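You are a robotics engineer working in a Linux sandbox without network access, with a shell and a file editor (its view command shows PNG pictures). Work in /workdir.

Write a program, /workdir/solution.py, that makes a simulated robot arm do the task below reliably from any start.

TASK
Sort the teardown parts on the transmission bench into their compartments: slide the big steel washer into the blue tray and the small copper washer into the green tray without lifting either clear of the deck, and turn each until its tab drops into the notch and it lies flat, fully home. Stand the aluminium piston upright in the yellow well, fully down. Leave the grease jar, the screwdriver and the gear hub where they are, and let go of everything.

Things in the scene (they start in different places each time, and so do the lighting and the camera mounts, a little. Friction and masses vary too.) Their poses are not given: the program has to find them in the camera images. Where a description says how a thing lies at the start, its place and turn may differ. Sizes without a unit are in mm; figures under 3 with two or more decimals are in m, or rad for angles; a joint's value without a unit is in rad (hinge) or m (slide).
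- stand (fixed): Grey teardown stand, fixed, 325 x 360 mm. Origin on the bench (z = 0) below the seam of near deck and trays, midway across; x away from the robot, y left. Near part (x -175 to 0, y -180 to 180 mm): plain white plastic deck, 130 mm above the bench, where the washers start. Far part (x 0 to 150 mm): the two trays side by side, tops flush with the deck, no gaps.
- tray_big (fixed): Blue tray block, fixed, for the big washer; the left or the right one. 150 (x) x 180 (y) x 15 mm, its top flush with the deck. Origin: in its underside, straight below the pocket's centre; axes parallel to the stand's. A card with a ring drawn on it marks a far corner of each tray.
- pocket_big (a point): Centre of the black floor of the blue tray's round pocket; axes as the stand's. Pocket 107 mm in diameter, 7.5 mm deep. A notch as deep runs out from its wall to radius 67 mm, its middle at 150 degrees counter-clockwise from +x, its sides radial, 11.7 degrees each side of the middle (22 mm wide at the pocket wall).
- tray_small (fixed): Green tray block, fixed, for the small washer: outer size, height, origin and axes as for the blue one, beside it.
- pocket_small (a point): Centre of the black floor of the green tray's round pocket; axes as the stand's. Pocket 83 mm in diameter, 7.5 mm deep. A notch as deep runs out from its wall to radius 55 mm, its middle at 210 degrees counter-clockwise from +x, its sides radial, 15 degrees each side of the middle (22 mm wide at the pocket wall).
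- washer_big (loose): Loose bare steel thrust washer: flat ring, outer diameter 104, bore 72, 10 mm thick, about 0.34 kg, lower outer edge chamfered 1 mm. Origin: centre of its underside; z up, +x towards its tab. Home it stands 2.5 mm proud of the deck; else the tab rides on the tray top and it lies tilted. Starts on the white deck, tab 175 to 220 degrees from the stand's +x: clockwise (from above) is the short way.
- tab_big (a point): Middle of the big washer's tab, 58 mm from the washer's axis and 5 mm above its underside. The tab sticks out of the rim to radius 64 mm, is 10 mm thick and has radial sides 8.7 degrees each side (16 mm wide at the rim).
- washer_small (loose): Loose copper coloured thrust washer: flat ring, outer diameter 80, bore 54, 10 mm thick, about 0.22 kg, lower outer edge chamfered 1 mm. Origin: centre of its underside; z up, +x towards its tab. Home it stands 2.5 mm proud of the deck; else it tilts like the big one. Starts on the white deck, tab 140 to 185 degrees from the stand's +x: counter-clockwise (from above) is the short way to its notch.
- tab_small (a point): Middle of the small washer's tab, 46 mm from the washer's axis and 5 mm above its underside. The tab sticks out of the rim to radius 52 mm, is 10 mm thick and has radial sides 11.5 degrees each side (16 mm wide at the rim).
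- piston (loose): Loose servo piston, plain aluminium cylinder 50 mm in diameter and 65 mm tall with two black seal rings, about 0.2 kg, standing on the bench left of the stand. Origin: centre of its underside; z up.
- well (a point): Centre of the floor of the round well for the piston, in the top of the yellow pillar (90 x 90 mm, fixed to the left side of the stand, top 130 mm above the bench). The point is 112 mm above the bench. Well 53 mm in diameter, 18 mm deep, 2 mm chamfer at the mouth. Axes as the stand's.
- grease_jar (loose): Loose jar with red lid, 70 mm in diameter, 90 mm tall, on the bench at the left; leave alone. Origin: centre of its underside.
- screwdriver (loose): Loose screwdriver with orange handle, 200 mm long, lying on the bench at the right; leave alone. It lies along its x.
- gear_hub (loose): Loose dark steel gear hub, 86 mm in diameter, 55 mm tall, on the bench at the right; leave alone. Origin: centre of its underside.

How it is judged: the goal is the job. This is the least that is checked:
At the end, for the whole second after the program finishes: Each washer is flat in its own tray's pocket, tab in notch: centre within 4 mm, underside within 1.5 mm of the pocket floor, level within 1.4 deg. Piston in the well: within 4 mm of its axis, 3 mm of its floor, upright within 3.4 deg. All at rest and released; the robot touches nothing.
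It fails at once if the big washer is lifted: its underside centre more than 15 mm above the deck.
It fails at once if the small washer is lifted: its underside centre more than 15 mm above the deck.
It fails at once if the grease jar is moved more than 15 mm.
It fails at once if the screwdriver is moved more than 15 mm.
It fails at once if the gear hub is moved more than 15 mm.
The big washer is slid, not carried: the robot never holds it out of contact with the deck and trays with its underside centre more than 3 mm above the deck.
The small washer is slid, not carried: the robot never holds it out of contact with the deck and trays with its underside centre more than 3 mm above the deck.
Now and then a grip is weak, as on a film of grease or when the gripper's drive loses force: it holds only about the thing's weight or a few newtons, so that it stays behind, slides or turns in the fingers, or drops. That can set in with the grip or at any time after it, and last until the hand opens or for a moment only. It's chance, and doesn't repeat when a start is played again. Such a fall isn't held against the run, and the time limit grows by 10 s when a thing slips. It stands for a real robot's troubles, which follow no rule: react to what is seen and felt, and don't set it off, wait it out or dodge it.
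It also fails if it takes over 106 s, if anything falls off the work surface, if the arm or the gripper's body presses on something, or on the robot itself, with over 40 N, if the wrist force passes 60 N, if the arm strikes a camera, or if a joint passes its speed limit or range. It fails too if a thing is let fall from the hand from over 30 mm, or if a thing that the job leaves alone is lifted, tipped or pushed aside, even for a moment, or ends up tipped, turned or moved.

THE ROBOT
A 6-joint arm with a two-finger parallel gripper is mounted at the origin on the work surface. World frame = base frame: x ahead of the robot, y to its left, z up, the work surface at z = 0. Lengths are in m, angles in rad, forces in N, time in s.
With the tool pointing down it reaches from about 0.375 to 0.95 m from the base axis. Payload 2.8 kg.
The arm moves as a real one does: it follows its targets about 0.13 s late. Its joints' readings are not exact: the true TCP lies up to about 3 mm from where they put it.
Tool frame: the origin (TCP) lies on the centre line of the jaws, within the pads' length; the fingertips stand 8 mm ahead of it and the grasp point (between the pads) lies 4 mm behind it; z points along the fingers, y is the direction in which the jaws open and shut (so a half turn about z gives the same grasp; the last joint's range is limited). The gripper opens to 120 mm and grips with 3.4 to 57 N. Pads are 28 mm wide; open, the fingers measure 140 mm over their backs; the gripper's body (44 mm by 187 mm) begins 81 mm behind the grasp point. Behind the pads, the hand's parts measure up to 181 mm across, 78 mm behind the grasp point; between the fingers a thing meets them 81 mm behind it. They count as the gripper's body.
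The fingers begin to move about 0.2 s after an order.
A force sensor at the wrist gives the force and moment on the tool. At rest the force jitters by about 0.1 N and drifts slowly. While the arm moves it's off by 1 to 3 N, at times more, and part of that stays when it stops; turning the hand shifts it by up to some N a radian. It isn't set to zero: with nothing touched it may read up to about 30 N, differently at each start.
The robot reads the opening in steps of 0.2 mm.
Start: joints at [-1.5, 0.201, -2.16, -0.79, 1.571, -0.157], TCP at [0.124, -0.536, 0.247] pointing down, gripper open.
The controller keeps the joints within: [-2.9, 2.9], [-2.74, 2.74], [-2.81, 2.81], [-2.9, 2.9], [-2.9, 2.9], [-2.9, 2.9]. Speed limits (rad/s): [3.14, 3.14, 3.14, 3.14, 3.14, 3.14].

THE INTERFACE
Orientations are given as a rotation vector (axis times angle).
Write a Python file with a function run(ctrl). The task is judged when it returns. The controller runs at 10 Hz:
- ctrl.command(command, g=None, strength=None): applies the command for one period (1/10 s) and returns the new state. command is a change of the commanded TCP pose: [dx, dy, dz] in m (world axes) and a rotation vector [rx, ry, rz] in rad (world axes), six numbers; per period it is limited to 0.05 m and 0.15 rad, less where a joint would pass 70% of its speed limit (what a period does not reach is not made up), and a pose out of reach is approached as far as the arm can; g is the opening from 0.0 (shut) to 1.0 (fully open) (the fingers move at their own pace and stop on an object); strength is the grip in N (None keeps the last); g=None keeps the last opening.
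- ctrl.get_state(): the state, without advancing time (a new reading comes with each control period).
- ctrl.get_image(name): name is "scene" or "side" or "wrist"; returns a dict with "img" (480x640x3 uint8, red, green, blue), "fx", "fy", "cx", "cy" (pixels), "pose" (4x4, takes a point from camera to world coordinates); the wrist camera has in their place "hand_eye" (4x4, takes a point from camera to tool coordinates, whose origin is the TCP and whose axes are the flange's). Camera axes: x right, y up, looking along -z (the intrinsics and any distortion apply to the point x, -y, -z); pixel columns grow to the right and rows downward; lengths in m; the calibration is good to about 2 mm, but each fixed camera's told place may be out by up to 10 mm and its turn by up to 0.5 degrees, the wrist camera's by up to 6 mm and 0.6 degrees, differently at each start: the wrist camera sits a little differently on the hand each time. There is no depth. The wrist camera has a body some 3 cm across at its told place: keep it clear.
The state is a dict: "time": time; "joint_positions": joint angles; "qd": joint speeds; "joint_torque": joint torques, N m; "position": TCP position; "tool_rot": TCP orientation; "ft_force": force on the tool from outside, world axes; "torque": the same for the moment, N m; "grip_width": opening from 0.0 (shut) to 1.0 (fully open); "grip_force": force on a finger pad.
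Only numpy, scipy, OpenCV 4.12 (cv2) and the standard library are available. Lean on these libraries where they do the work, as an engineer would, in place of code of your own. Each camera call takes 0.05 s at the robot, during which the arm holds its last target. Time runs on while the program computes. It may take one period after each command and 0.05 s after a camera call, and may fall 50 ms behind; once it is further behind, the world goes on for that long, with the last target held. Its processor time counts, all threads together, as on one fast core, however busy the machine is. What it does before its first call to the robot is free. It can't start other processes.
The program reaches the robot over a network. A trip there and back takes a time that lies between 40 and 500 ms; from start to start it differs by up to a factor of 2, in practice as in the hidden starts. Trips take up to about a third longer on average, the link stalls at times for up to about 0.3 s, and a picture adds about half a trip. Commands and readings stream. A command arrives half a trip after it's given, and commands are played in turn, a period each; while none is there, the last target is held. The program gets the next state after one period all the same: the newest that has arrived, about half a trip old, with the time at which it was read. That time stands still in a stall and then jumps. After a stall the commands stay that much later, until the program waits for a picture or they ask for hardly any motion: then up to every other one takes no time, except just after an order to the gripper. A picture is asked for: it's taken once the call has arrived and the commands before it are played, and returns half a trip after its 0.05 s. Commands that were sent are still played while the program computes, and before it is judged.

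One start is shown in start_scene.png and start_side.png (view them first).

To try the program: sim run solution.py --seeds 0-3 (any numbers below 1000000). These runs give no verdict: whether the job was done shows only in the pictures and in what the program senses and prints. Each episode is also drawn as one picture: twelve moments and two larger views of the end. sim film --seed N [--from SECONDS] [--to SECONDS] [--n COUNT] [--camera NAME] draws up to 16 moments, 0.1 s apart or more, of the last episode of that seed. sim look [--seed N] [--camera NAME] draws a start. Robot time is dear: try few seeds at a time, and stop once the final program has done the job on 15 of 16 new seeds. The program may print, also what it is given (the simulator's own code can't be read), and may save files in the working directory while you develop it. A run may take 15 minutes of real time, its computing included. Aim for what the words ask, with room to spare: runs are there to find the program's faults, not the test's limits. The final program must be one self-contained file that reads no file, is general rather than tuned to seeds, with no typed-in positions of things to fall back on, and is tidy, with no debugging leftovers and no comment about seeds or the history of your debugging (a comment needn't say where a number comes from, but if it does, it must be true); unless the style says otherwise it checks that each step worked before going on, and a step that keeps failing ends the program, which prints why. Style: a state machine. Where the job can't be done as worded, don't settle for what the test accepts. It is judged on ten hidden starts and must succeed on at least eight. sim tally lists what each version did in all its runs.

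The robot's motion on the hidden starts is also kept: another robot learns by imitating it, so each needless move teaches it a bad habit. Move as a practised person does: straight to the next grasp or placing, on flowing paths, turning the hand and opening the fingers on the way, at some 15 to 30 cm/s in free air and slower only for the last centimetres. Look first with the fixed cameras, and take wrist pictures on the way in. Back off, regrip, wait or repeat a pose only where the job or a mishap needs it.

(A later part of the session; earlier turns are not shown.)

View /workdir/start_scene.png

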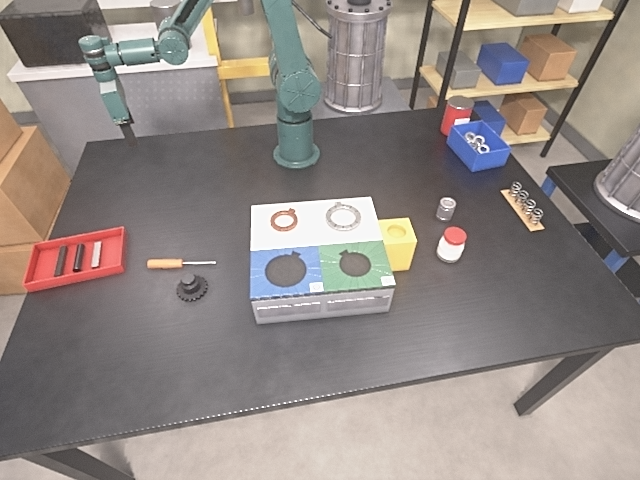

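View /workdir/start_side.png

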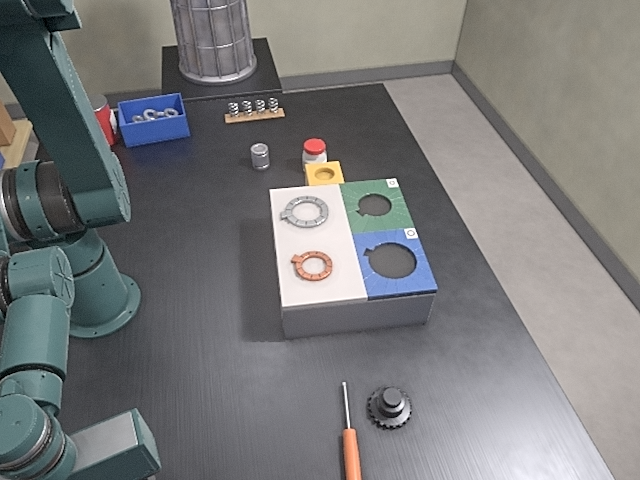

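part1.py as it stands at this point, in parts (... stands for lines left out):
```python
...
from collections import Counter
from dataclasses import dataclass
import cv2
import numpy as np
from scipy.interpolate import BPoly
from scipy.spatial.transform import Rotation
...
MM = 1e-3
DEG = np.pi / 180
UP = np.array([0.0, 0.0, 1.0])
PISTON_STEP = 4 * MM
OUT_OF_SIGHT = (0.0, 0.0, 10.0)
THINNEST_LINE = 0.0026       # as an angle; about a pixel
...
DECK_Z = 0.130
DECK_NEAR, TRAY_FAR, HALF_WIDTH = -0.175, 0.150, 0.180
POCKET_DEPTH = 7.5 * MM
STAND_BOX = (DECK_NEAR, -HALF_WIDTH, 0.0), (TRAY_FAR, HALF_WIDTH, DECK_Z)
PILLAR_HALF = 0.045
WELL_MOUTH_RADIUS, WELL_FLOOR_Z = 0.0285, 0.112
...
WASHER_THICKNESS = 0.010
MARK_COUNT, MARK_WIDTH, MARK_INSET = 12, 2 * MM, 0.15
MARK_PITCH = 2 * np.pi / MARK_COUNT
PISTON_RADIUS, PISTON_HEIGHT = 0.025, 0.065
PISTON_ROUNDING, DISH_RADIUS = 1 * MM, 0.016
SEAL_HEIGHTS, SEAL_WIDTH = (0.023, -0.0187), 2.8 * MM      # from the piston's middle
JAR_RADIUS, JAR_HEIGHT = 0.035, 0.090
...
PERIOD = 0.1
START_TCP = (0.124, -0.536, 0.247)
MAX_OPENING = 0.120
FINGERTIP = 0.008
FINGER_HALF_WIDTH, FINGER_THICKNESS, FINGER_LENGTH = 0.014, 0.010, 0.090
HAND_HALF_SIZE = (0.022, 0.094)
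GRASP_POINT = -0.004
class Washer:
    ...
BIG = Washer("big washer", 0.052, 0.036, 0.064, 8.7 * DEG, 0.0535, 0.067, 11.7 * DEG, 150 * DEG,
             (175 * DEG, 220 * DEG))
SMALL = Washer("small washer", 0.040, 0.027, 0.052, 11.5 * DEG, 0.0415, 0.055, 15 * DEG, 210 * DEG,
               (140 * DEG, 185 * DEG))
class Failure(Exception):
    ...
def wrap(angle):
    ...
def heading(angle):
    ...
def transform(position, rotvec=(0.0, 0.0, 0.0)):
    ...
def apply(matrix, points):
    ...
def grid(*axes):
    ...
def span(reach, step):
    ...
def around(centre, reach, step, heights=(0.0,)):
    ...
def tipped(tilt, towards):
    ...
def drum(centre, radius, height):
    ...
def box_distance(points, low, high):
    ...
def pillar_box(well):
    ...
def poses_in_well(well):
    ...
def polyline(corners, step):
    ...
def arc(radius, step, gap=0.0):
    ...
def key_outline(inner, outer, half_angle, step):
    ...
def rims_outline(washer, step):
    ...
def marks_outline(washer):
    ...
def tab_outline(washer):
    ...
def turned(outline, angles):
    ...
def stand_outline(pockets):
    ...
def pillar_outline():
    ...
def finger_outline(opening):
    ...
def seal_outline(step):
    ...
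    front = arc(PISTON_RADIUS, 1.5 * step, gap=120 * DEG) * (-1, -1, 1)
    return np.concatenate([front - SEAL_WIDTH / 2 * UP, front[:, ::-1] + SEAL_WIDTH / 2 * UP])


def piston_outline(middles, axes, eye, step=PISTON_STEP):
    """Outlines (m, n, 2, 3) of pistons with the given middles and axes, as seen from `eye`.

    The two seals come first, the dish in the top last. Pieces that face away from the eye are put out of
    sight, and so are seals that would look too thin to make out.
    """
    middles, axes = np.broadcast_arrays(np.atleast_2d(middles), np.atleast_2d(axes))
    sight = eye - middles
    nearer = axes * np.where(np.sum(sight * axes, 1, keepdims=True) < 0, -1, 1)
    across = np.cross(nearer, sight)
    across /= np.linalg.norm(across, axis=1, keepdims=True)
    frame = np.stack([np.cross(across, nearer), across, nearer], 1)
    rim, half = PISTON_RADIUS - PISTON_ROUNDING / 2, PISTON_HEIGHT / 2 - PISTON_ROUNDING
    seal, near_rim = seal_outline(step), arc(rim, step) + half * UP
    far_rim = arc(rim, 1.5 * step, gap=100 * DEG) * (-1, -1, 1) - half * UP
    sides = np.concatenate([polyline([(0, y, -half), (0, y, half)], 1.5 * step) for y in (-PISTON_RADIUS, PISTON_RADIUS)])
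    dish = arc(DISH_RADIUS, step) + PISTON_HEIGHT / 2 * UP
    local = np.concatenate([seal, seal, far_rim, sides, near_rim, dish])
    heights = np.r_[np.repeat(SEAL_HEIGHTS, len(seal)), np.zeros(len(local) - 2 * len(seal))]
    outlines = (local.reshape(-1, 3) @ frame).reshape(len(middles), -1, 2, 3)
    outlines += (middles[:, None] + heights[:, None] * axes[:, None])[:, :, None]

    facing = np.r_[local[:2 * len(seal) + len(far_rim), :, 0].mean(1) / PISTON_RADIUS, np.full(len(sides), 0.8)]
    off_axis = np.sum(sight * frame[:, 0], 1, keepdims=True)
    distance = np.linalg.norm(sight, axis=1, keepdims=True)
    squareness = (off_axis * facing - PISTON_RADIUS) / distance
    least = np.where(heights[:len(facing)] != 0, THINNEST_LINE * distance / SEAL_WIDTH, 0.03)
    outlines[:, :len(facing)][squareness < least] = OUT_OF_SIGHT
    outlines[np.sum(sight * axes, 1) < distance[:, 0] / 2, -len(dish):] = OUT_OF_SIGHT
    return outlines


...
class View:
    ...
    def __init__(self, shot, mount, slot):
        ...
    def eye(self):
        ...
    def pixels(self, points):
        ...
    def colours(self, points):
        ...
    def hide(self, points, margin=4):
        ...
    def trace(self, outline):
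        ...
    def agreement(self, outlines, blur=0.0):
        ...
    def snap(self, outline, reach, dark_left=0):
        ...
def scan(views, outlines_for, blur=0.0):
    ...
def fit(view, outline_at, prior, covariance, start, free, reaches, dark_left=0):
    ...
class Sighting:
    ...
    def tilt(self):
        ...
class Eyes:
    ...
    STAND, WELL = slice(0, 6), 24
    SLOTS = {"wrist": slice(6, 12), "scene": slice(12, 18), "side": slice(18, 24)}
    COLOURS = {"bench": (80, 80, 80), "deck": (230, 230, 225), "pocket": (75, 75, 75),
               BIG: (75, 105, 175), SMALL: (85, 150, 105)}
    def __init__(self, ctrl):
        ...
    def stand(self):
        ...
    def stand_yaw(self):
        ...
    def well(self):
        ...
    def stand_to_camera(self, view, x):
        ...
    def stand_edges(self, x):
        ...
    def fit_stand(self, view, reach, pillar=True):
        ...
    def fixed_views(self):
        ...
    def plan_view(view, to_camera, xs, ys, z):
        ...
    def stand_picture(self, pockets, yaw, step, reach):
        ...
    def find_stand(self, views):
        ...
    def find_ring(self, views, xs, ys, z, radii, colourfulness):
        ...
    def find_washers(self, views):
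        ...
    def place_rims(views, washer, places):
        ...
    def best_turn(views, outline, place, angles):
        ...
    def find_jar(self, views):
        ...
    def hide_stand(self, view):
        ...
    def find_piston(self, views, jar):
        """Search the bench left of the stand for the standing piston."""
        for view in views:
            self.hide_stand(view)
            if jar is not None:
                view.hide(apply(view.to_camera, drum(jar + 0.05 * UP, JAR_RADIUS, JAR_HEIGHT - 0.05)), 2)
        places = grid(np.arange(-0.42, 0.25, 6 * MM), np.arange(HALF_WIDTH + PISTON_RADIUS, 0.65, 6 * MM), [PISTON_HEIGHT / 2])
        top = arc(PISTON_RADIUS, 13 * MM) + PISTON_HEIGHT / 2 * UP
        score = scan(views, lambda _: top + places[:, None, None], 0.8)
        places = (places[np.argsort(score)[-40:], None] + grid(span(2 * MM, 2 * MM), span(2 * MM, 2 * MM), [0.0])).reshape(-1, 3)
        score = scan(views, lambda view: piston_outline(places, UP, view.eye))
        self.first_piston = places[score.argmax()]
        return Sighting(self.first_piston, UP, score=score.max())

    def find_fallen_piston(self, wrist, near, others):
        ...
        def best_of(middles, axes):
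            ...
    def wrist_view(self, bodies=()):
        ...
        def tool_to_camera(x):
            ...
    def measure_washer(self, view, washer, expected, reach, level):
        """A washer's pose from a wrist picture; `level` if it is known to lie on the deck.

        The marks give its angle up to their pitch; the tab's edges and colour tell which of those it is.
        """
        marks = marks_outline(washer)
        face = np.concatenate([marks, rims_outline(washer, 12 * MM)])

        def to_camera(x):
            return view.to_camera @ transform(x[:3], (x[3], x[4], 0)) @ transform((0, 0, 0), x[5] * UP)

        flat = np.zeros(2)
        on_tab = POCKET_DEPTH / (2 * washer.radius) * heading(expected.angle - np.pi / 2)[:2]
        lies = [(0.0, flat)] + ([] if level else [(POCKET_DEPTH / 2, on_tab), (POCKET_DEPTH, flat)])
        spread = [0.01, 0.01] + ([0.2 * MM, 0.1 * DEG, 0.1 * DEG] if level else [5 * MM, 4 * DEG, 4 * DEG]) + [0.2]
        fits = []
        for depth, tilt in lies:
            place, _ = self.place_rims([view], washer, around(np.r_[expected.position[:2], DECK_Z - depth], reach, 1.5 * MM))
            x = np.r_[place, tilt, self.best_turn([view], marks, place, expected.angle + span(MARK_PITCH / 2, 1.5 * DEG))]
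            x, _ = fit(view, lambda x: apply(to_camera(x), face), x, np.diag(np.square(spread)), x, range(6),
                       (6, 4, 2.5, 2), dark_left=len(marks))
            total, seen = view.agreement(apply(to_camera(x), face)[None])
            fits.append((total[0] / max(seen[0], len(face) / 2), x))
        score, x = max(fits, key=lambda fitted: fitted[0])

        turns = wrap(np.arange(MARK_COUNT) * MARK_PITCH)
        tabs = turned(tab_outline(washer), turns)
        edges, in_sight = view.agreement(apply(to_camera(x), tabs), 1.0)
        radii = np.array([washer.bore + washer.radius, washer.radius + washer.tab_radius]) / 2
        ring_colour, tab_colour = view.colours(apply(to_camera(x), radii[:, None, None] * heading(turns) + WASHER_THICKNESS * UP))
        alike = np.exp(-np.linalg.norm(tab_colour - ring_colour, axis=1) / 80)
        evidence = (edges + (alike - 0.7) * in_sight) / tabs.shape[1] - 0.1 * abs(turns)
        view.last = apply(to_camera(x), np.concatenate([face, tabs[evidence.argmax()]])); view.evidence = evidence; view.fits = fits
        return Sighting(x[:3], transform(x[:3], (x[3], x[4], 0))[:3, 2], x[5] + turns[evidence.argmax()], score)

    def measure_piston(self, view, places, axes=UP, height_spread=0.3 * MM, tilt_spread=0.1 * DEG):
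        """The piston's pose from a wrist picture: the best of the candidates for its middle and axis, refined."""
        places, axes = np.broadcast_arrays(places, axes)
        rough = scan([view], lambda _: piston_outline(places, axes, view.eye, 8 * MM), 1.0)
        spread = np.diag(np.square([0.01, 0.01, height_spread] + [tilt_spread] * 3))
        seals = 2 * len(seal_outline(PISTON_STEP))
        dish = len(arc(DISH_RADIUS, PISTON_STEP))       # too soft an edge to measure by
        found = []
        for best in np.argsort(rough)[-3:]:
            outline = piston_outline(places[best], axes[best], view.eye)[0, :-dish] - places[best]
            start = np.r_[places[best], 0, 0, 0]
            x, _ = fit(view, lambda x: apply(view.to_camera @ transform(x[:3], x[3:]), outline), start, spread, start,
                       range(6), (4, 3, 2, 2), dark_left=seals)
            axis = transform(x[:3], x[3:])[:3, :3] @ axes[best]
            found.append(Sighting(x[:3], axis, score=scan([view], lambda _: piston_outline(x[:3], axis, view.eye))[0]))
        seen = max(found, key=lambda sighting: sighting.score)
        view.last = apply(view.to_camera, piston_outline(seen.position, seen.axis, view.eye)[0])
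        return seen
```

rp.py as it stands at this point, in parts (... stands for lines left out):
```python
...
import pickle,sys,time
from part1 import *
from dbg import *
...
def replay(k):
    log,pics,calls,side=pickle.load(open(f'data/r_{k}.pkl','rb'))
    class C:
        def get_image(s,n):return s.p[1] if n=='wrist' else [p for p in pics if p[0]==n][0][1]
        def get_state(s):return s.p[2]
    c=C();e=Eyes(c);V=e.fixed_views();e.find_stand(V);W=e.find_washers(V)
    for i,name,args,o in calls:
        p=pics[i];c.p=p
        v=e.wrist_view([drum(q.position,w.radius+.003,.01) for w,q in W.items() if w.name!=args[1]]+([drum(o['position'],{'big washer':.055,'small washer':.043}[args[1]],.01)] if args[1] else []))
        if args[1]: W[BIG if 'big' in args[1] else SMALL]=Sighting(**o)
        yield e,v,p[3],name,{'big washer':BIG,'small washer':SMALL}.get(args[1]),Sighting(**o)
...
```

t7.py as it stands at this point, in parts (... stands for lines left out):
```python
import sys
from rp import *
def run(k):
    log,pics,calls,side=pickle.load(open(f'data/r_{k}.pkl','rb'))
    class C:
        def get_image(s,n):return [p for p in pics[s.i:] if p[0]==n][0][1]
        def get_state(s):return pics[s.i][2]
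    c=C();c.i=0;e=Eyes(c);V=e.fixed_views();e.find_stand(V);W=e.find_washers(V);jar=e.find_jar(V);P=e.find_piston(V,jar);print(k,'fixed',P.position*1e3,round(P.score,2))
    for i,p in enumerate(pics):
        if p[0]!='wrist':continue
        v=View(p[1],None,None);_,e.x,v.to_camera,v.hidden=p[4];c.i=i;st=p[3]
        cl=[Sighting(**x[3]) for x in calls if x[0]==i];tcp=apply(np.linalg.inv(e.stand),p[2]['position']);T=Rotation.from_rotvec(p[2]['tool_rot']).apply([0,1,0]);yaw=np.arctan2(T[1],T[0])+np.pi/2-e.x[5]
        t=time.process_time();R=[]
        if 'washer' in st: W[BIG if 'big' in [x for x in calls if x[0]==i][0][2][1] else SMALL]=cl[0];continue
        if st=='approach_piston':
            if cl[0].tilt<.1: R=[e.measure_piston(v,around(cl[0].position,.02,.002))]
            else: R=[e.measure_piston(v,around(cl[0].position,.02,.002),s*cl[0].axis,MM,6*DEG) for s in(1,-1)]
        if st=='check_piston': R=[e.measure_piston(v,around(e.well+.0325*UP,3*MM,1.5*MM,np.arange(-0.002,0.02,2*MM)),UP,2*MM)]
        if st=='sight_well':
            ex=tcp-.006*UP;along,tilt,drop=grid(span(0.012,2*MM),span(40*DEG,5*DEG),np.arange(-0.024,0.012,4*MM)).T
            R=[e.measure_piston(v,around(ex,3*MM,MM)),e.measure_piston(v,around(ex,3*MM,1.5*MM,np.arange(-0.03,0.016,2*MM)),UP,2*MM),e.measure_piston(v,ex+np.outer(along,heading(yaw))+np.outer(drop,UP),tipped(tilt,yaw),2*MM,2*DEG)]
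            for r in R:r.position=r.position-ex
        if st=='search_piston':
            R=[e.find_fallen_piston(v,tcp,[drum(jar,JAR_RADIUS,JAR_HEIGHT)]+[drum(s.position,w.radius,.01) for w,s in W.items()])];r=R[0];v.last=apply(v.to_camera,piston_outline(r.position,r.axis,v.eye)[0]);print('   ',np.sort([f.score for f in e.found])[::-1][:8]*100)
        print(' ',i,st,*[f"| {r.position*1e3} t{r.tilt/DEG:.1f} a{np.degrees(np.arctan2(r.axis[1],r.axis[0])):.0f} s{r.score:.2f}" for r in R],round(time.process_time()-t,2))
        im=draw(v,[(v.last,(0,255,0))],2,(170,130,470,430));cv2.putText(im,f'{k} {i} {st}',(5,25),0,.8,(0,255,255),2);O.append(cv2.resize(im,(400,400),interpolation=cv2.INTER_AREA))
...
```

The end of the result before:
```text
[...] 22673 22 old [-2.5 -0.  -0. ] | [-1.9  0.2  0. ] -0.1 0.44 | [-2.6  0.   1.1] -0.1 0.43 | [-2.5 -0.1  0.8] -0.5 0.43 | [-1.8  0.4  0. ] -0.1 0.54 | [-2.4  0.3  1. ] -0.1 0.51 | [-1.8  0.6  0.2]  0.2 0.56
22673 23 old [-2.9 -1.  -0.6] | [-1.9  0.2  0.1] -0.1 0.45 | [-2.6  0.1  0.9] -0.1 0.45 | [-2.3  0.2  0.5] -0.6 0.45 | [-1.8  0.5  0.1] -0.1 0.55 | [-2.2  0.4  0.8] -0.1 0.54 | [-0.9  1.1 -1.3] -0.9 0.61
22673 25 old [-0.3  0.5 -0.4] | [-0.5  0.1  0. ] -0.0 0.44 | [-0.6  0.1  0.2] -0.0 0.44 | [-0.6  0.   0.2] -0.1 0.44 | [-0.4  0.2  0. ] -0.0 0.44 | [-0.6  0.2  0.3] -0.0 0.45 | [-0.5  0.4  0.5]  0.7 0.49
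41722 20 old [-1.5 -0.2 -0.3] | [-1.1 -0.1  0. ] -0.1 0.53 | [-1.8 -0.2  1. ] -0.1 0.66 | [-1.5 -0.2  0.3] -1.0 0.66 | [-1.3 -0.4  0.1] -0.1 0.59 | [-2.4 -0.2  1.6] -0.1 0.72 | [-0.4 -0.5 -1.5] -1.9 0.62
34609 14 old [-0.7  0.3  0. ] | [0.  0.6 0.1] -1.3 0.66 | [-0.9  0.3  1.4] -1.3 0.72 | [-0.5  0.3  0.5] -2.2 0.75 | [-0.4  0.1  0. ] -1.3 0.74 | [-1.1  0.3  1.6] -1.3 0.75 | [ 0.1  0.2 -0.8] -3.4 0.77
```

```bash
cd /workdir && cat t1.py; cp part1.py p1_old.py; cp part2.py p2_old.py; python3 - <<'E'
import re
s=open('part1.py').read()
s=s.replace("""    The two seals come first, the dish in the top last. Pieces that face away from the eye are put out of
    sight, and so are seals that would look too thin to make out.
""","""    The two seals come first. Pieces that face away from the eye are put out of sight, and so are seals
    that would look too thin to make out or are hidden in their grooves.
""")
s=s.replace("""    dish = arc(DISH_RADIUS, step) + PISTON_HEIGHT / 2 * UP
    local = np.concatenate([seal, seal, far_rim, sides, near_rim, dish])""","""    local = np.concatenate([seal, seal, far_rim, sides, near_rim])""")
s=s.replace("THINNEST_LINE * distance / SEAL_WIDTH, 0.03)","np.maximum(THINNEST_LINE * distance / SEAL_WIDTH, 0.3), 0.03)")
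s=s.replace("""    outlines[np.sum(sight * axes, 1) < distance[:, 0] / 2, -len(dish):] = OUT_OF_SIGHT
""","")
s=s.replace("""        dish = len(arc(DISH_RADIUS, PISTON_STEP))       # too soft an edge to measure by
""","").replace("[0, :-dish] - places","[0] - places")
s+='''
    def measure_held_piston(self, view, expected, yaw):
        """The pose of the piston in the fingers, from its top face: as it was gripped, or slid, or turned."""
        rim = arc(PISTON_RADIUS - PISTON_ROUNDING / 2, 3 * MM)
        face = np.concatenate([rim, arc(DISH_RADIUS, 3 * MM)])

        def refined(top, rotvec, tilt_spread):
            start, spread = np.r_[top, rotvec], np.diag(np.square([0.01, 0.01, 3 * MM] + [tilt_spread] * 3))
            x, _ = fit(view, lambda x: apply(view.to_camera @ transform(x[:3], x[3:]), rim), start, spread, start,
                       range(6), (4, 3, 2, 2))
            pose = transform(x[:3], x[3:])
            return Sighting(x[:3] - PISTON_HEIGHT / 2 * pose[:3, 2], pose[:3, 2],
                            score=scan([view], lambda _: apply(pose, face)[None], 0.7)[0])

        def best_of(tilts, tilt_spread):
            along, tilt, drop = grid(span(0.012, 1.5 * MM), tilts, np.arange(-0.03, 0.01, 3 * MM)).T
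            tops = expected + np.outer(along, heading(yaw)) + np.outer(drop, UP) + PISTON_HEIGHT / 2 * tipped(tilt, yaw)
            turns = Rotation.from_rotvec(np.outer(tilt, heading(yaw + np.pi / 2)))
            faces = face[::3].reshape(-1, 3) @ turns.inv().as_matrix() + tops[:, None]
            rough = scan([view], lambda _: faces.reshape(len(tops), -1, 2, 3), 1.0)
            return max((refined(tops[i], turns[i].as_rotvec(), tilt_spread) for i in rough.argsort()[-2:]),
                       key=lambda sighting: sighting.score)

        upright, tilted = best_of([0.0], 0.1 * DEG), best_of(span(40 * DEG, 5 * DEG), 3 * DEG)
        view.both = upright, tilted
        return tilted if tilted.score > upright.score + 0.08 else upright
'''
s=s.replace("""        for depth, tilt in lies:
            place, _""","""        for i, (depth, tilt) in enumerate(lies):
            if i >= 3 and max(score for score, _ in fits) > 0.6:
                break
            place, _""")
s=s.replace("""        lies = [(0.0, flat)] + ([] if level else [(POCKET_DEPTH / 2, on_tab), (POCKET_DEPTH, flat)])
""","""        lies = [(0.0, flat)]
        if not level:
            tipping = POCKET_DEPTH / washer.radius * heading(expected.angle + np.arange(4) * np.pi / 2)[:, :2]
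            lies += [(POCKET_DEPTH / 2, on_tab), (POCKET_DEPTH, flat)] + [(0.0, tilt) for tilt in tipping]
""")
open('part1.py','w').write(s)
E
cat > t9.py <<'E'
import sys
from rp import *
O=[]
for k in sys.argv[1:]:
    log,pics,calls,side=pickle.load(open(f'data/r_{k}.pkl','rb'))
    for i,p in enumerate(pics):
        if p[0]!='wrist' or p[3]!='sight_well':continue
        v=View(p[1],None,None);_,x,v.to_camera,v.hidden=p[4]
        S=transform(x[:3],x[3:6]);tool=np.linalg.inv(S)@transform(p[2]['position'],p[2]['tool_rot']);tcp=tool[:3,3]
        ex=tcp-.006*UP;yaw=np.arctan2(tool[1,0],tool[0,0]);t=time.process_time()
        r=Eyes(None).measure_held_piston(v,ex,yaw);t=time.process_time()-t
        o=[c[3] for c in calls if c[0]==i][0]
        print(k,i,'old',(o['position']-ex)@tool[:3,:3]*1e3,'|',*[f"{(q.position-ex)@tool[:3,:3]*1e3} {np.degrees(np.arcsin(q.axis@heading(yaw))):4.1f} {q.score:.2f}{'*' if q is r else ' '} |" for q in v.both],round(t,2))
        im=draw(v,[(apply(v.to_camera,piston_outline(r.position,r.axis,v.eye)[0]),(0,255,0))],2,(190,190,430,430));cv2.putText(im,f'{k} {i}',(5,25),0,.8,(0,255,255),2);O.append(im)
sheet(O,6,'m.png')
E
python3 t9.py 72441 89601 37 74810 12597 44163 74142 21980 18720 15294 53740 8140 22673 41722 34609; cp m.png m2.png; python3 rp.py 41722; python3 t7.py 22673 41722 34609 8140 53740| grep -v sight_well; python3 t1.py
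```

View /workdir/m2.png

```text
import pickle,time,sys
from part1 import *
from dbg import *
np.set_printoptions(precision=1,suppress=True,linewidth=200)
class C:
    def __init__(s,d):s.d=d
    def get_image(s,n):return s.d[n]
O=[]
for i in range(16):
    s,d=pickle.load(open(f'data/s{i}.pkl','rb'));e=Eyes(C(d));t=[time.process_time()]
    V=e.fixed_views();ok=e.find_stand(V);t.append(time.process_time())
    W=e.find_washers(V);t.append(time.process_time())
    j=e.find_jar(V);p=e.find_piston(V,j);t.append(time.process_time())
    print(i,ok,e.x[:3]*1e3,round(e.x[5]/DEG,1),e.pockets[BIG][1],'well',round(e.x[24]*1e3),[round(float(x),2) for x in [v.score for v in V]+[e.pillar_score]],*[f"{w.position[:2]*1e3} {w.angle/DEG%360:.0f} {w.score:.2f}" for w in W.values()],'jar',j[:2]*1e3,'P',p.position[:2]*1e3,round(p.score,2),np.diff(t)*1e3)
    v=V[0];A=lambda o:apply(v.to_camera,o)
    O.append(draw(v,[(A(piston_outline(p.position,UP,v.eye)[0]),(0,255,0)),(A(e.stand_edges(e.x)),(0,0,255))]+[(A(apply(transform(s.position,s.angle*UP),tab_outline(w))),(0,0,255)) for w,s in W.items()],2,(200,170,480,320)))
sheet(O,4,'m.png')
72441 9 old [1.9 0.2 0.6] | [1.5 0.2 2.1]  0.0 0.65* | [1.4 0.3 2.1]  0.1 0.65  | 0.42
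72441 10 old [ 5.4  0.8 -6.5] | [-10.4  -0.4  12.7] -0.0 0.55  | [ 5.6 -0.7 -4.8] -10.7 0.66* | 0.22
72441 11 old [-1.3  0.2 -7.1] | [-4.9  0.1 -1.9] -0.0 0.68* | [-3.8  0.  -3. ] -0.8 0.70  | 0.32
89601 9 old [ 3.5 -0.7 23.2] | [10.7 -0.1  0.5]  0.0 0.56* | [3.1 0.1 3.6] 14.0 0.52  | 0.47
37 9 old [ 2.2 -0.  -2.2] | [ 1.3 -0.2 -0.1] -0.0 0.64* | [-4.   0.1  0.4] 14.2 0.58  | 0.28
74810 9 old [-0.3  0.2  0.2] | [-0.2  0.1  1.2]  0.0 0.62* | [-0.8 -0.   1.7]  0.6 0.62  | 0.16
12597 9 old [0.3 0.1 0. ] | [-6.3 -0.5  9.8]  0.0 0.52* | [-0.2 -0.5  3.1] -5.1 0.52  | 0.28
44163 9 old [ 0.9  0.5 -0.3] | [ 5.3  1.1 -5.1]  0.0 0.58* | [ 1.3  0.7 -1.7]  4.2 0.59  | 0.17
74142 9 old [ 0.8  0.2 -0. ] | [-0.5  0.   1.9]  0.0 0.50* | [ 4.3  0.2 -3. ] -3.7 0.53  | 0.25
21980 9 old [0.9 0.  0.3] | [1.1 0.3 1. ] -0.0 0.52* | [2.  0.1 0.3] -0.9 0.51  | 0.17
18720 9 old [-0.7  0.7 -0.4] | [ 4.9  0.7 -6.9]  0.0 0.48* | [-1.3  0.2 -1.4]  5.8 0.52  | 0.24
15294 10 old [ 2.1 -0.   0. ] | [ 1.1 -0.   2.7] -0.0 0.59* | [-2.5  0.1  6.1]  3.8 0.58  | 0.18
53740 13 old [ 0.6 -0.1 -0.3] | [ 0.5 -0.1  0.4]  0.0 0.59* | [ 4.1  0.  -3.1] -2.9 0.59  | 0.38
53740 14 old [ 0.3  1.1 -1.3] | [ 0.4 -0.1  0.3] -0.0 0.60* | [ 1.2 -0.  -0.4] -0.7 0.61  | 0.29
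8140 11 old [-9.6 -0.2  8.4] | [-6.  -0.1 -5.3]  0.0 0.70* | [-3.3  0.   4.3] -14.8 0.69  | 0.28
8140 12 old [ 2.2  7.7 28.1] | [ 0.2 -0.2  9.2]  0.0 0.56* | [-8.8  0.2 -5.5] 29.2 0.64  | 0.29
22673 13 old [0.2 0.2 0.1] | [-4.1 -0.   6.7]  0.0 0.53* | [ 7.3  0.7 -6. ] -8.8 0.51  | 0.44
22673 20 old [-2.1 -0.1  0.1] | [-5.9 -0.2  5.7] -0.0 0.54* | [-1.2 -0.2  1.1] -4.4 0.57  | 0.52
22673 22 old [-2.5 -0.  -0. ] | [ 2.9  0.4 -5.8]  0.0 0.56* | [-0.6  0.2 -0.6] -2.8 0.52  | 0.48
22673 23 old [-2.9 -1.  -0.6] | [ 2.9  0.4 -5.7]  0.0 0.55* | [-0.7  0.3 -0.6] -2.7 0.52  | 0.47
22673 25 old [-0.3  0.5 -0.4] | [ 4.6  0.5 -6.2]  0.0 0.55* | [ 2.4  0.3 -2.5] -3.1 0.49  | 0.37
41722 20 old [-1.5 -0.2 -0.3] | [-2.3 -0.2  1.6]  0.0 0.62* | [-2.4 -0.1  1.6]  0.3 0.61  | 0.33
34609 14 old [-0.7  0.3  0. ] | [-0.8  0.3  1.3] -0.0 0.67* | [-0.   0.6  0.5] -0.8 0.69  | 0.33
41722 approach_washer small washer 151.0 [-177.3 -174.7    7.5] 0.0 [(0.71, 7.5)] [-4.9 31.6]
41722 turn_washer small washer 200.2 [-0.8  4.2  7. ] 8.8 [(0.31, 6.7), (0.26, 1.9), (0.22, -0.6), (-0.02, 5.1), (0.25, 8.2), (0.34, 7.0), (0.22, 7.4)] [-11.1  28.7]
41722 approach_washer small washer 198.4 [ 1.3 -1.   7.5] 0.0 [(0.61, 7.5)] [-7.8 48.8]
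41722 turn_washer small washer 200.3 [ 0.9 -1.5  3.5] 6.6 [(0.79, 3.6), (0.8, 3.5), (0.79, 2.7)] [-10.5  45. ]
41722 check_washer small washer 207.7 [ 1.6 -1.3  0.5] 0.7 [(0.75, 1.8), (0.77, 0.5), (0.8, 0.5)] [ -8.2 110.5]
41722 approach_washer big washer 198.4 [-170.9  184.9    7.5] 0.0 [(0.85, 7.5)] [ 9.8 79.5]
41722 turn_washer big washer 159.3 [-0.9 -0.   2.6] 4.5 [(0.92, 2.6), (0.91, 2.3), (0.91, 2.2)] [-0.7 82.6]
41722 check_washer big washer 151.2 [ 0.5  1.1 -1.8] 0.4 [(0.83, -0.1), (0.87, -0.2), (0.9, -1.8)] [-16.8 117.4]
22673 fixed [-130.   323.    32.5] 0.54
  12 approach_piston | [-132.   323.6   32.6] t0.0 a-28 s0.84 0.06
  14 approach_piston | [-98.6 110.1 162.5] t0.0 a-20 s0.12 0.11
    [51.8 37.1 26.5 21.7 21.3 21.1 19.9 19.1]
  15 search_piston | [-122.3  156.1  155. ] t90.0 a120 s0.52 9.2
  18 approach_piston | [-121.2  155.5  155.2] t89.7 a117 s0.74 | [-122.9  158.9  155.1] t88.7 a-63 s0.56 0.3
  19 approach_piston | [-87.   91.2 162.5] t0.0 a-71 s0.52 0.18
  21 approach_piston | [-85.2  93.6 162.6] t0.0 a-88 s0.51 0.04
  24 approach_piston | [-93.4  98.3 162.5] t0.0 a-110 s0.44 0.15
41722 fixed [-230.   371.    32.5] 0.69
  10 approach_piston | [-231.6  372.3   32.5] t0.0 a-33 s0.53 0.16
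    [62.5 25.4 20.7 20.1 19.8 19.8 18.6 16. ]
  11 search_piston | [-230.8  373.1   32.5] t0.0 a0 s0.63 3.34
  14 approach_piston | [-230.6  372.1   32.5] t0.0 a-80 s0.60 0.09
    [41.6 35.8 23.7 20.5 19.6 18.9 17.4 17.3]
  15 search_piston | [-223.1  400.3   25. ] t90.0 a75 s0.42 5.16
  18 approach_piston | [-226.9  401.1   24.3] t89.5 a81 s0.78 | [-226.1  406.    24.7] t89.1 a-99 s0.61 0.19
  19 approach_piston | [-86.5  90.3 162.5] t0.0 a-103 s0.59 0.12
  21 check_piston | [-29.8 225.2 145.4] t0.0 a92 s0.69 0.04
34609 fixed [-178.   475.    32.5] 0.88
  8 approach_piston | [-182.1  477.2   32.6] t0.0 a-90 s0.71 0.05
    [42.5 39.4 27.  24.5 22.7 21.3 21.1 21.1]
  9 search_piston | [-182.4  449.4   25. ] t90.0 a75 s0.43 8.83
  12 approach_piston | [-185.4  447.1   24.7] t88.4 a81 s0.58 | [-184.5  451.4   25. ] t88.5 a-99 s0.71 0.26
  13 approach_piston | [-83.8  93.1 162.5] t0.0 a-167 s0.48 0.13
  15 check_piston | [-29.3 225.4 142.6] t0.0 a73 s0.66 0.04
8140 fixed [-304.   537.    32.5] 0.78
  2 approach_piston | [-303.4  548.2   32.5] t0.0 a-55 s0.86 0.22
    [58.4 27.2 26.1 25.6 25.5 24.4 24.1 24. ]
  3 search_piston | [-303.9  537.    32.5] t0.0 a0 s0.58 16.94
  6 approach_piston | [-303.9  547.2   32.5] t0.0 a-56 s0.87 0.08
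    [44.3 37.2 23.4 23.1 21.8 21.1 21.  20.9]
  7 search_piston | [-324.   568.9   25. ] t90.0 a120 s0.44 15.88
  10 approach_piston | [-320.3  570.7   24.7] t89.9 a114 s0.82 | [-321.   572.3   24.7] t84.6 a-67 s0.66 0.14
  13 check_piston | [-29.9 226.3 142.4] t0.0 a-46 s0.19 0.11
    [50.  26.2 19.2 18.8 18.5 18.2 17.9 17.9]
  14 search_piston | [-18.1 190.7 162.5] t0.0 a0 s0.50 13.45
  17 approach_piston | [-73.6 415.2  32.5] t0.0 a101 s0.35 0.08
  18 approach_piston | [-77.3 417.9  32.5] t0.0 a49 s0.35 0.09
  19 approach_piston | [-65.5 426.8  32.5] t0.0 a-39 s0.37 0.08
  20 approach_piston | [-62.7 427.2  32.5] t0.0 a-83 s0.36 0.07
53740 fixed [-156.   431.    32.5] 0.73
  12 approach_piston | [-156.3  431.7   32.6] t0.0 a-126 s0.80 0.05
  15 check_piston | [-28.7 226.8 142. ] t0.0 a-74 s0.61 0.06
0 True [ 589.1 -145.     0.2] -8.3 -0.09 well -31 [0.88, 0.9, 0.89] [-104.   93.] 215 0.59 [-92. -95.] 140 0.66 jar [-75. 546.] P [-130.  437.] 0.71 [429.5 207.4 523. ]
1 True [560.4  54.7  -0.1] 7.9 -0.09 well -31 [0.76, 0.87, 0.65] [-97. -95.] 178 0.55 [-85.  78.] 171 0.53 jar [120. 300.] P [ 26. 345.] 0.43 [488.2 185.4 542.1]
2 True [595.3 -74.8  -0.2] -6.8 -0.09 well -29 [0.88, 0.81, 0.84] [-90.  87.] 218 0.45 [-89. -91.] 155 0.61 jar [-21. 447.] P [-232.  341.] 0.76 [496.2 259.2 526.1]
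3 True [618.9 -60.   -0.1] 1.4 -0.09 well -29 [0.88, 0.75, 0.84] [-91. -87.] 189 0.55 [-90.  91.] 140 0.67 jar [ 12. 414.] P [-140.  411.] 0.77 [567.4 223.5 636.7]
4 True [578.6  42.1   0.2] -7.1 -0.09 well -31 [0.78, 0.88, 0.8] [-88.  97.] 218 0.59 [-84. -99.] 173 0.55 jar [  3. 363.] P [-162.  265.] 0.27 [490.8 212.  396.6]
5 True [569.6 -79.2   0.3] -3.5 0.09 well -29 [0.9, 0.89, 0.86] [-93. -88.] 193 0.64 [-84.  94.] 162 0.66 jar [ 30. 453.] P [-26. 353.] 0.45 [508.3 187.9 348.2]
6 True [ 582.  -106.3    0.2] -2.0 0.09 well -31 [0.74, 0.9, 0.76] [-84.  93.] 178 0.44 [-100.  -85.] 168 0.59 jar [  0. 471.] P [-134.  535.] 0.83 [505.5 158.9 414.9]
7 True [592.1  53.    0.2] -4.6 -0.09 well -27 [0.88, 0.89, 0.76] [-95.  88.] 219 0.53 [-87. -90.] 148 0.65 jar [-45. 363.] P [-154.  303.] 0.5 [507.1 220.6 379. ]
8 True [601.1 -71.8   0. ] 4.8 0.09 well -29 [0.84, 0.87, 0.83] [-99.  94.] 186 0.54 [-92. -89.] 179 0.64 jar [  3. 450.] P [-198.  459.] 0.88 [518.  173.8 463.6]
9 True [589.3 -95.   -0.1] 5.0 0.09 well -31 [0.9, 0.88, 0.88] [-88.  97.] 190 0.56 [-89. -95.] 149 0.66 jar [ 66. 456.] P [ -4. 527.] 0.67 [497.8 253.3 396.9]
10 True [564.3 -55.7   0.2] -6.0 -0.09 well -31 [0.87, 0.89, 0.67] [-89.  94.] 183 0.50 [-86. -98.] 147 0.59 jar [ 12. 459.] P [-156.  431.] 0.73 [564.2 265.  495. ]
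11 True [ 623.8 -105.1    0.3] -7.9 0.09 well -31 [0.8, 0.89, 0.87] [-99.  83.] 205 0.45 [-94. -87.] 183 0.47 jar [-63. 420.] P [-304.  537.] 0.78 [573.7 413.8 338.8]
12 True [610.1  95.6  -0. ] -5.4 -0.09 well -29 [0.9, 0.82, 0.8] [-99.  87.] 197 0.47 [-84. -95.] 170 0.63 jar [ 87. 279.] P [-130.  323.] 0.54 [405.9 121.7 286.3]
13 True [625.8   3.2   0. ] -4.1 -0.09 well -29 [0.9, 0.79, 0.89] [-95.  93.] 197 0.59 [-101.  -85.] 153 0.65 jar [-69. 354.] P [-230.  371.] 0.69 [610.8 279.1 560.8]
14 True [606.9 -90.2   0. ] 6.6 0.09 well -29 [0.86, 0.9, 0.8] [-90. -83.] 186 0.47 [-88.  87.] 159 0.68 jar [ 60. 444.] P [-22. 503.] 0.73 [526.1 122.9 510.1]
15 True [578.8 -50.2  -0.1] -7.9 0.09 well -29 [0.89, 0.9, 0.77] [-85.  82.] 195 0.36 [-99. -90.] 153 0.65 jar [ 12. 420.] P [-178.  475.] 0.88 [408.7 211.5 553.2]
```

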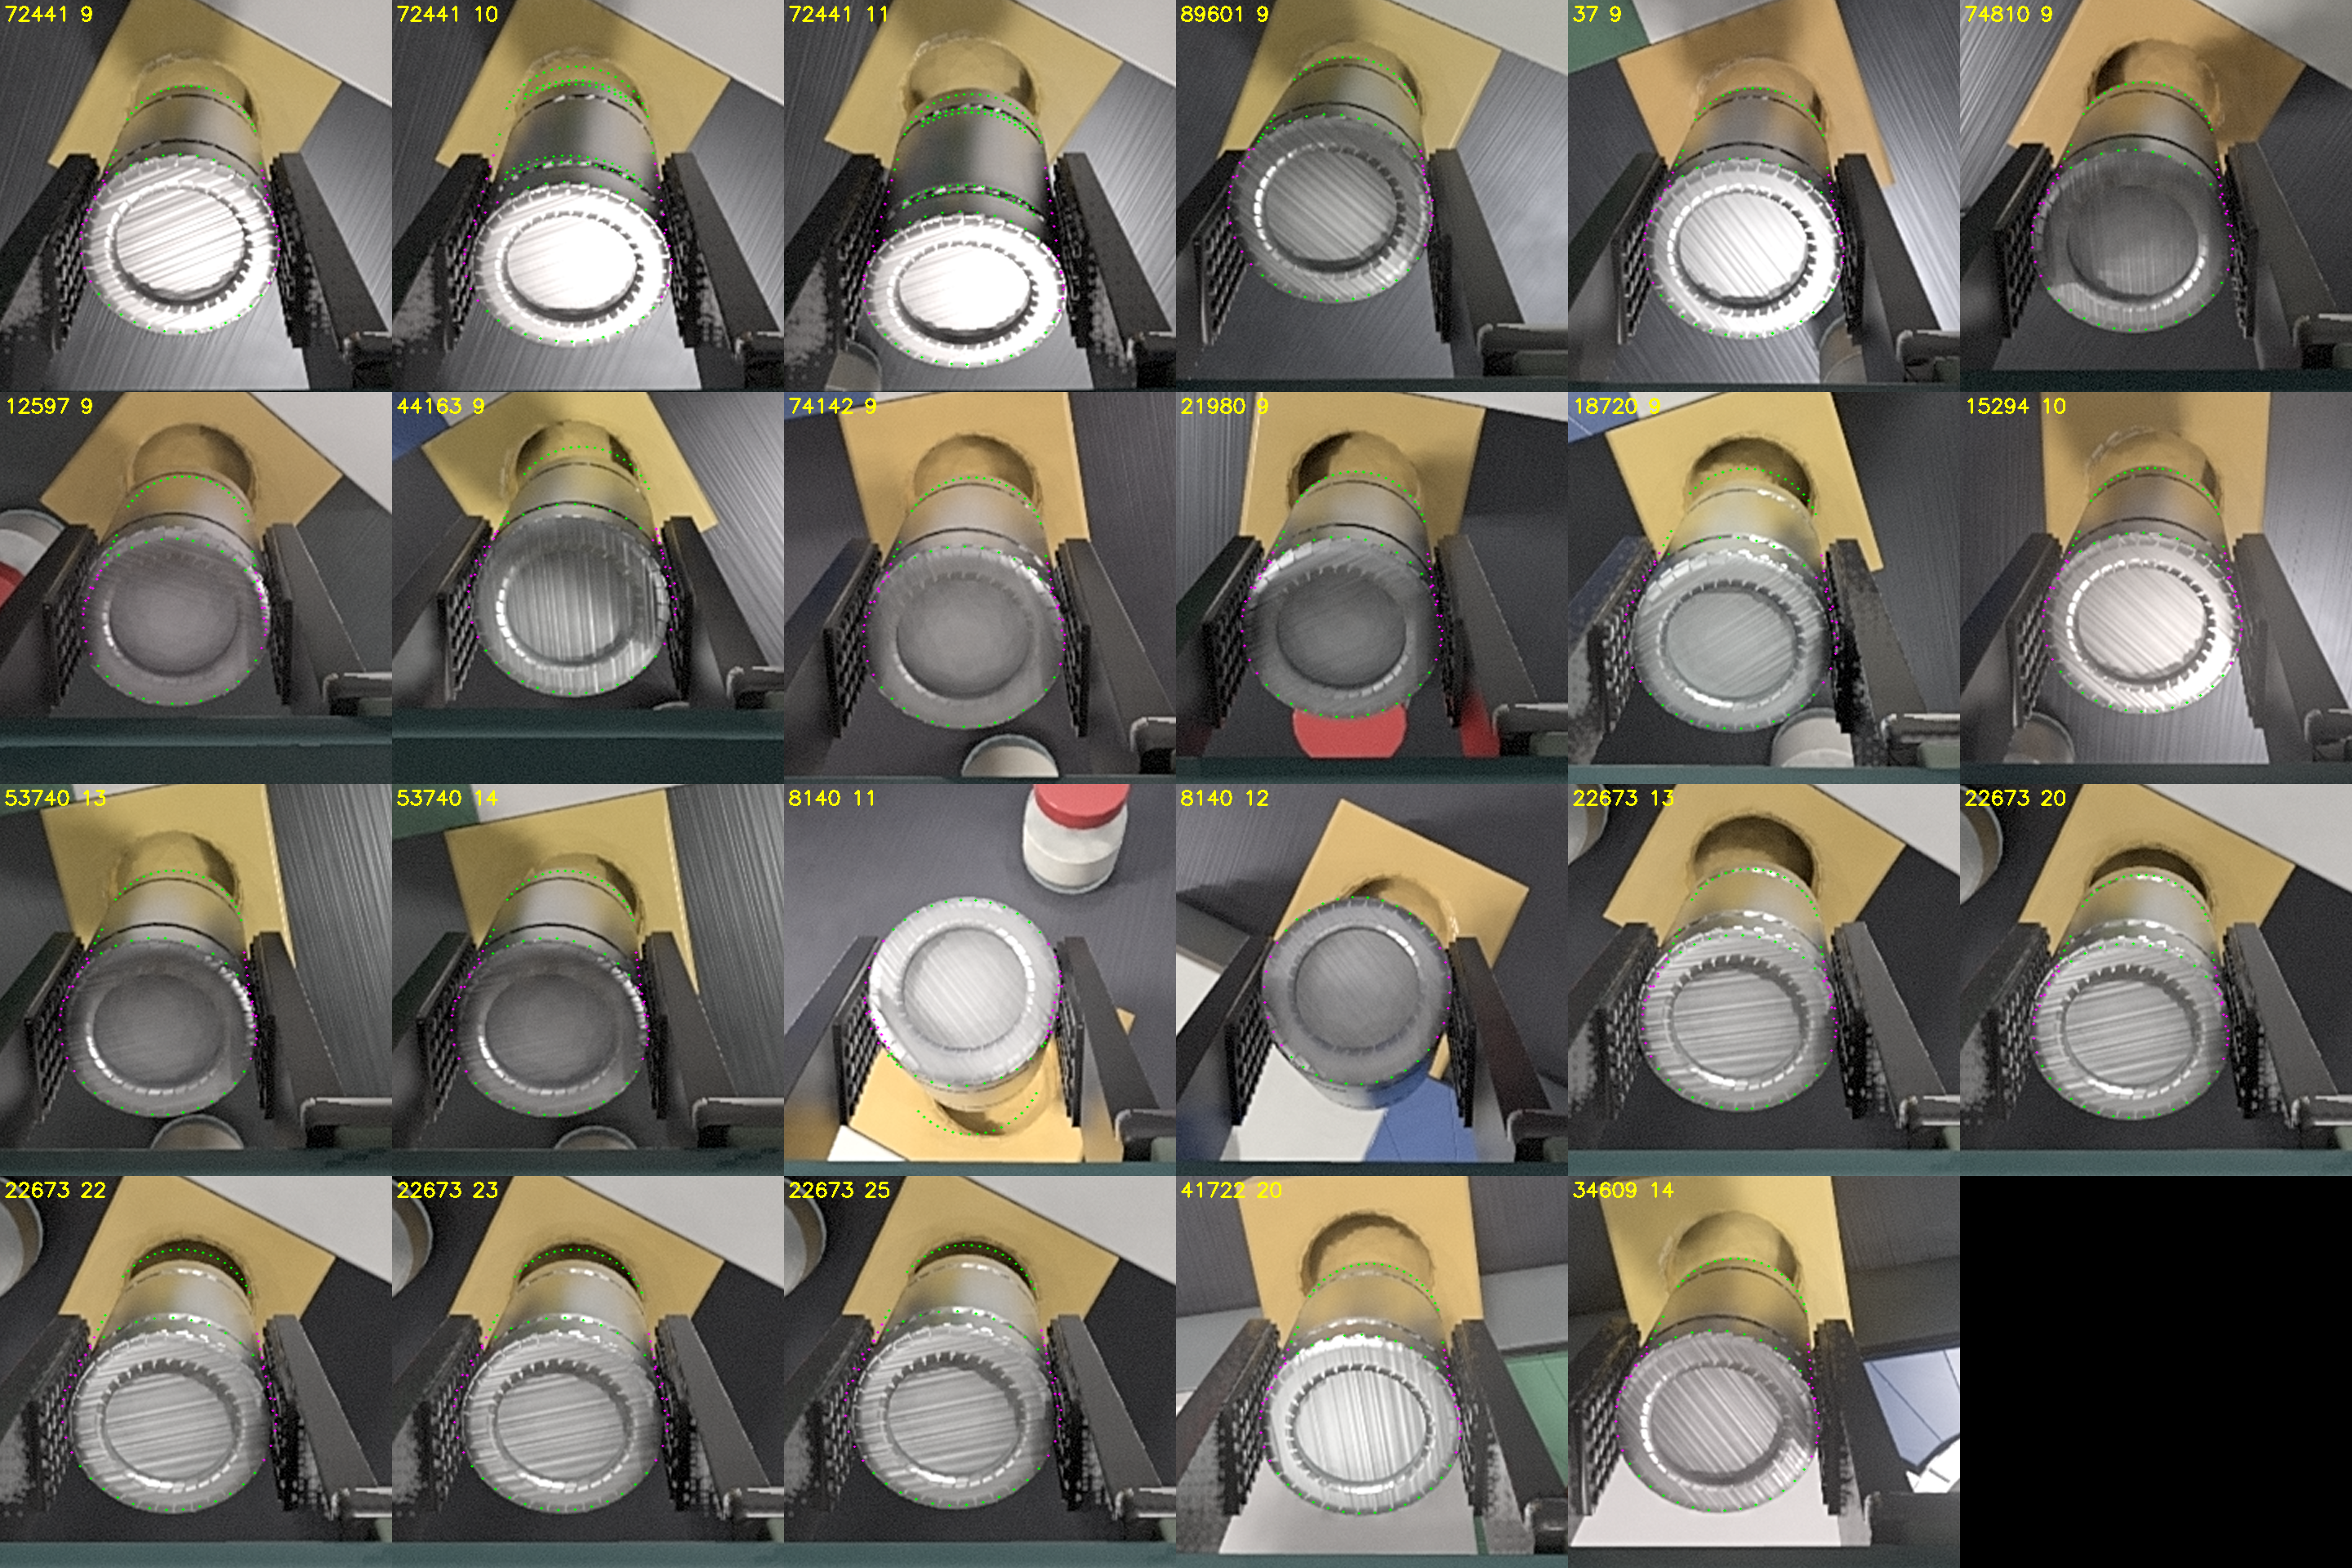

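```bash
cd /workdir && python3 - <<'E'
s=open('part1.py').read()
s=s[:s.index("    def measure_held_piston")]+'''    def measure_held_piston(self, view, expected, yaw):
        """The pose of the piston in the fingers, from its top face, and whether it has turned or shifted sideways.

        One picture tells depth and tilt poorly, so the piston counts as moved only if that fits clearly better.
        """
        rim = arc(PISTON_RADIUS - PISTON_ROUNDING / 2, 3 * MM)
        face = np.concatenate([rim, arc(DISH_RADIUS, 3 * MM)])

        def best_of(shifts, drops, tilts, tilt_spread=0.1 * DEG):
            along, drop, tilt = grid(shifts, drops, tilts).T
            tops = expected + np.outer(along, heading(yaw)) - np.outer(drop, UP) + PISTON_HEIGHT / 2 * tipped(tilt, yaw)
            turns = Rotation.from_rotvec(np.outer(tilt, heading(yaw + np.pi / 2)))
            faces = face[::2].reshape(-1, 3) @ turns.inv().as_matrix() + tops[:, None]
            best = scan([view], lambda _: faces.reshape(len(tops), -1, 2, 3), 1.0).argmax()
            start = np.r_[tops[best], turns[best].as_rotvec()]
            x, _ = fit(view, lambda x: apply(view.to_camera @ transform(x[:3], x[3:]), rim), start,
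                       np.diag(np.square([0.01, 0.01, 1.5 * MM] + [tilt_spread] * 3)), start, range(6), (4, 3, 2, 2))
            pose = transform(x[:3], x[3:])
            return Sighting(x[:3] - PISTON_HEIGHT / 2 * pose[:3, 2], pose[:3, 2],
                            score=scan([view], lambda _: apply(pose, face)[None], 0.7)[0])

        as_gripped = best_of(span(3 * MM, MM / 2), [0.0], [0.0])
        slid = best_of(span(3 * MM, MM), np.arange(3 * MM, 0.032, MM), [0.0])
        askew = best_of(span(0.012, 2 * MM), np.arange(-0.008, 0.03, 4 * MM), span(40 * DEG, 5 * DEG), 3 * DEG)
        view.both = as_gripped, slid, askew
        upright = slid if slid.score > as_gripped.score + 0.08 else as_gripped
        return (askew, True) if askew.score > upright.score + 0.15 else (upright, False)
'''
s=s.replace("""        score = scan(views, lambda view: piston_outline(places, UP, view.eye))
        self.first""","""        dishes = arc(DISH_RADIUS, PISTON_STEP) + PISTON_HEIGHT / 2 * UP + places[:, None, None]
        score = scan(views, lambda view: np.concatenate([piston_outline(places, UP, view.eye), dishes], 1))
        self.first""")
open('part1.py','w').write(s)
E
sed -i 's/r=Eyes(None).measure_held_piston(v,ex,yaw)/r,_=Eyes(None).measure_held_piston(v,ex,yaw)/' t9.py
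python3 t9.py 72441 89601 37 74810 12597 44163 74142 21980 18720 15294 53740 8140 22673 41722 34609
cat > t10.py <<'E'
from rp import *
for e,v,st,name,w,o in replay('41722'):
    if st=='turn_washer':
        marks=marks_outline(w);face=np.concatenate([marks,rims_outline(w,.012)])
        tc=lambda x:v.to_camera@transform(x[:3],(x[3],x[4],0))@transform((0,0,0),x[5]*UP)
        R=[];rng=np.random.default_rng(0)
        for _ in range(400):
            x=np.r_[e.pockets[w][:2]+rng.normal(0,.002,2),DECK_Z+rng.uniform(-.004,.004),rng.normal(0,.17,2),200*DEG+rng.normal(0,.03)]
            x,_=fit(v,lambda x:apply(tc(x),face),x,np.diag(np.square([.01,.01,.005,.1,.1,.2])),x,range(6),(6,4,2.5,2),dark_left=len(marks))
            t,s=v.agreement(apply(tc(x),face)[None]);R.append((t[0]/s[0],x))
        for s,x in sorted(R,key=lambda r:-r[0])[:4]:print(round(s,2),(x[:3]-e.pockets[w])*1e3,x[3:]/DEG)
        break
E
python3 t10.py
```

```text
72441 9 old [1.9 0.2 0.6] | [1.9 0.2 1.4] -0.0 0.64* | [1.3 0.2 2.3]  0.0 0.66  | [-4.3 -1.2  7.9]  5.1 0.63  | 0.15
72441 10 old [ 5.4  0.8 -6.5] | [1.1 0.6 0.1] -0.0 0.51  | [-1.4  0.4  3.3]  0.0 0.50  | [ 2.  -1.6  0.1] -9.0 0.67* | 0.22
72441 11 old [-1.3  0.2 -7.1] | [-0.1  0.8  0.2] -0.0 0.29  | [-1.6  0.3  3.2]  0.0 0.31  | [-3.5  0.  -3.2] -4.3 0.60* | 0.21
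89601 9 old [ 3.5 -0.7 23.2] | [ 1.8 -0.2  0.1] -0.0 0.15  | [-2.8  0.7 22.2]  0.0 0.28  | [12.3  0.5 -3.7]  4.6 0.52* | 0.19
37 9 old [ 2.2 -0.  -2.2] | [ 1.3 -0.2 -0. ] -0.0 0.64* | [-0.3 -0.4  4.6] -0.0 0.58  | [-9.7 -0.7  4.6] 19.0 0.56  | 0.2
74810 9 old [-0.3  0.2  0.2] | [0.2 0.2 0.6] -0.0 0.62* | [-0.7  0.   1.8]  0.0 0.61  | [ 2.4  0.9 -3.5]  3.8 0.56  | 0.2
12597 9 old [0.3 0.1 0. ] | [ 0.6 -0.1  0.2] -0.0 0.54* | [-0.3 -0.2  1.7]  0.0 0.53  | [ 2.3  0.5 -3.5]  3.7 0.51  | 0.25
44163 9 old [ 0.9  0.5 -0.3] | [0.7 0.4 0.9] -0.0 0.57* | [-0.   0.4  2. ]  0.0 0.56  | [-0.1  0.6 -0.4]  5.7 0.59  | 0.19
74142 9 old [ 0.8  0.2 -0. ] | [ 1.5  0.1 -0.5]  0.0 0.50* | [-0.9  0.   2.4]  0.0 0.49  | [ 2.9  0.1 -3.6]  3.7 0.50  | 0.17
21980 9 old [0.9 0.  0.3] | [1.3 0.3 0.6] -0.0 0.53* | [0.1 0.1 2.5]  0.0 0.51  | [2.2 0.1 0.1] -1.0 0.52  | 0.15
18720 9 old [-0.7  0.7 -0.4] | [-0.9  0.1  0.1] -0.0 0.49* | [-2.   0.   1.6]  0.0 0.53  | [-0.6  0.5  3.7] -3.0 0.49  | 0.19
15294 10 old [ 2.1 -0.   0. ] | [2.2 0.1 1.3] -0.0 0.55* | [ 1.1 -0.   2.8]  0.0 0.59  | [-4.1  0.1  7.6]  5.1 0.57  | 0.19
53740 13 old [ 0.6 -0.1 -0.3] | [ 0.6 -0.1  0.2] -0.0 0.59* | [-0.  -0.1  1.2]  0.0 0.57  | [ 1.7 -0.2  0.2] -4.5 0.52  | 0.16
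53740 14 old [ 0.3  1.1 -1.3] | [ 0.5 -0.1  0.3] -0.0 0.60* | [-0.2  0.1  1.5]  0.0 0.56  | [ 2.5  0.3 -3.6]  3.6 0.54  | 0.16
8140 11 old [-9.6 -0.2  8.4] | [ 0.3 -0.2  0.2] -0.0 0.23  | [-9.2 -0.3  5.9]  0.0 0.53  | [-4.5 -0.   1.1] -9.9 0.70* | 0.16
8140 12 old [ 2.2  7.7 28.1] | [2.4 0.7 2.2] -0.0 0.57* | [0.5 0.2 8.1]  0.0 0.57  | [-8.7  0.2 -6.7] 30.0 0.63  | 0.23
22673 13 old [0.2 0.2 0.1] | [0.8 0.2 0.3] -0.0 0.44  | [-3.1 -0.1  5.2] -0.0 0.53* | [ 1.9 -0.1  0.4] -4.8 0.57  | 0.13
22673 20 old [-2.1 -0.1  0.1] | [-1.9  0.1  0.7] -0.0 0.48* | [-2.6 -0.1  1.7]  0.0 0.47  | [-0.6 -0.1  0.4] -4.7 0.57  | 0.21
22673 22 old [-2.5 -0.  -0. ] | [-2.4  0.1  0.7] -0.0 0.46* | [-3.9 -0.1  6. ] -0.0 0.39  | [-3.8 -0.4  3.9] -5.0 0.54  | 0.19
22673 23 old [-2.9 -1.  -0.6] | [-2.3  0.1  0.6] -0.0 0.47* | [-4.1  0.1  5.9] -0.0 0.37  | [-3.8 -0.2  3.9] -5.1 0.55  | 0.19
22673 25 old [-0.3  0.5 -0.4] | [-0.6  0.1  0.2] -0.0 0.46* | [-1.8 -0.1  1.8]  0.0 0.49  | [-3.3 -0.6  3.9] -1.0 0.53  | 0.18
41722 20 old [-1.5 -0.2 -0.3] | [-1.6 -0.2  0.7] -0.0 0.58* | [-2.7 -0.2  2.1]  0.0 0.63  | [-9.6 -0.7 11.9]  5.0 0.57  | 0.19
34609 14 old [-0.7  0.3  0. ] | [-0.7  0.3  1.1] -0.0 0.67* | [-1.3  0.2  1.9]  0.0 0.66  | [0.2 0.6 0.3] -1.0 0.69  | 0.19
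0.82 [ 0.9 -2.5  7.2] [-12.   -0.5 199.1]
0.8 [ 0.7 -2.2  6.4] [-11.8  -0.2 199.1]
0.79 [ 0.7 -2.1  6.2] [-11.9  -0.1 199.2]
0.79 [ 0.6 -1.7  5.5] [-11.7  -0.2 199.1]
```

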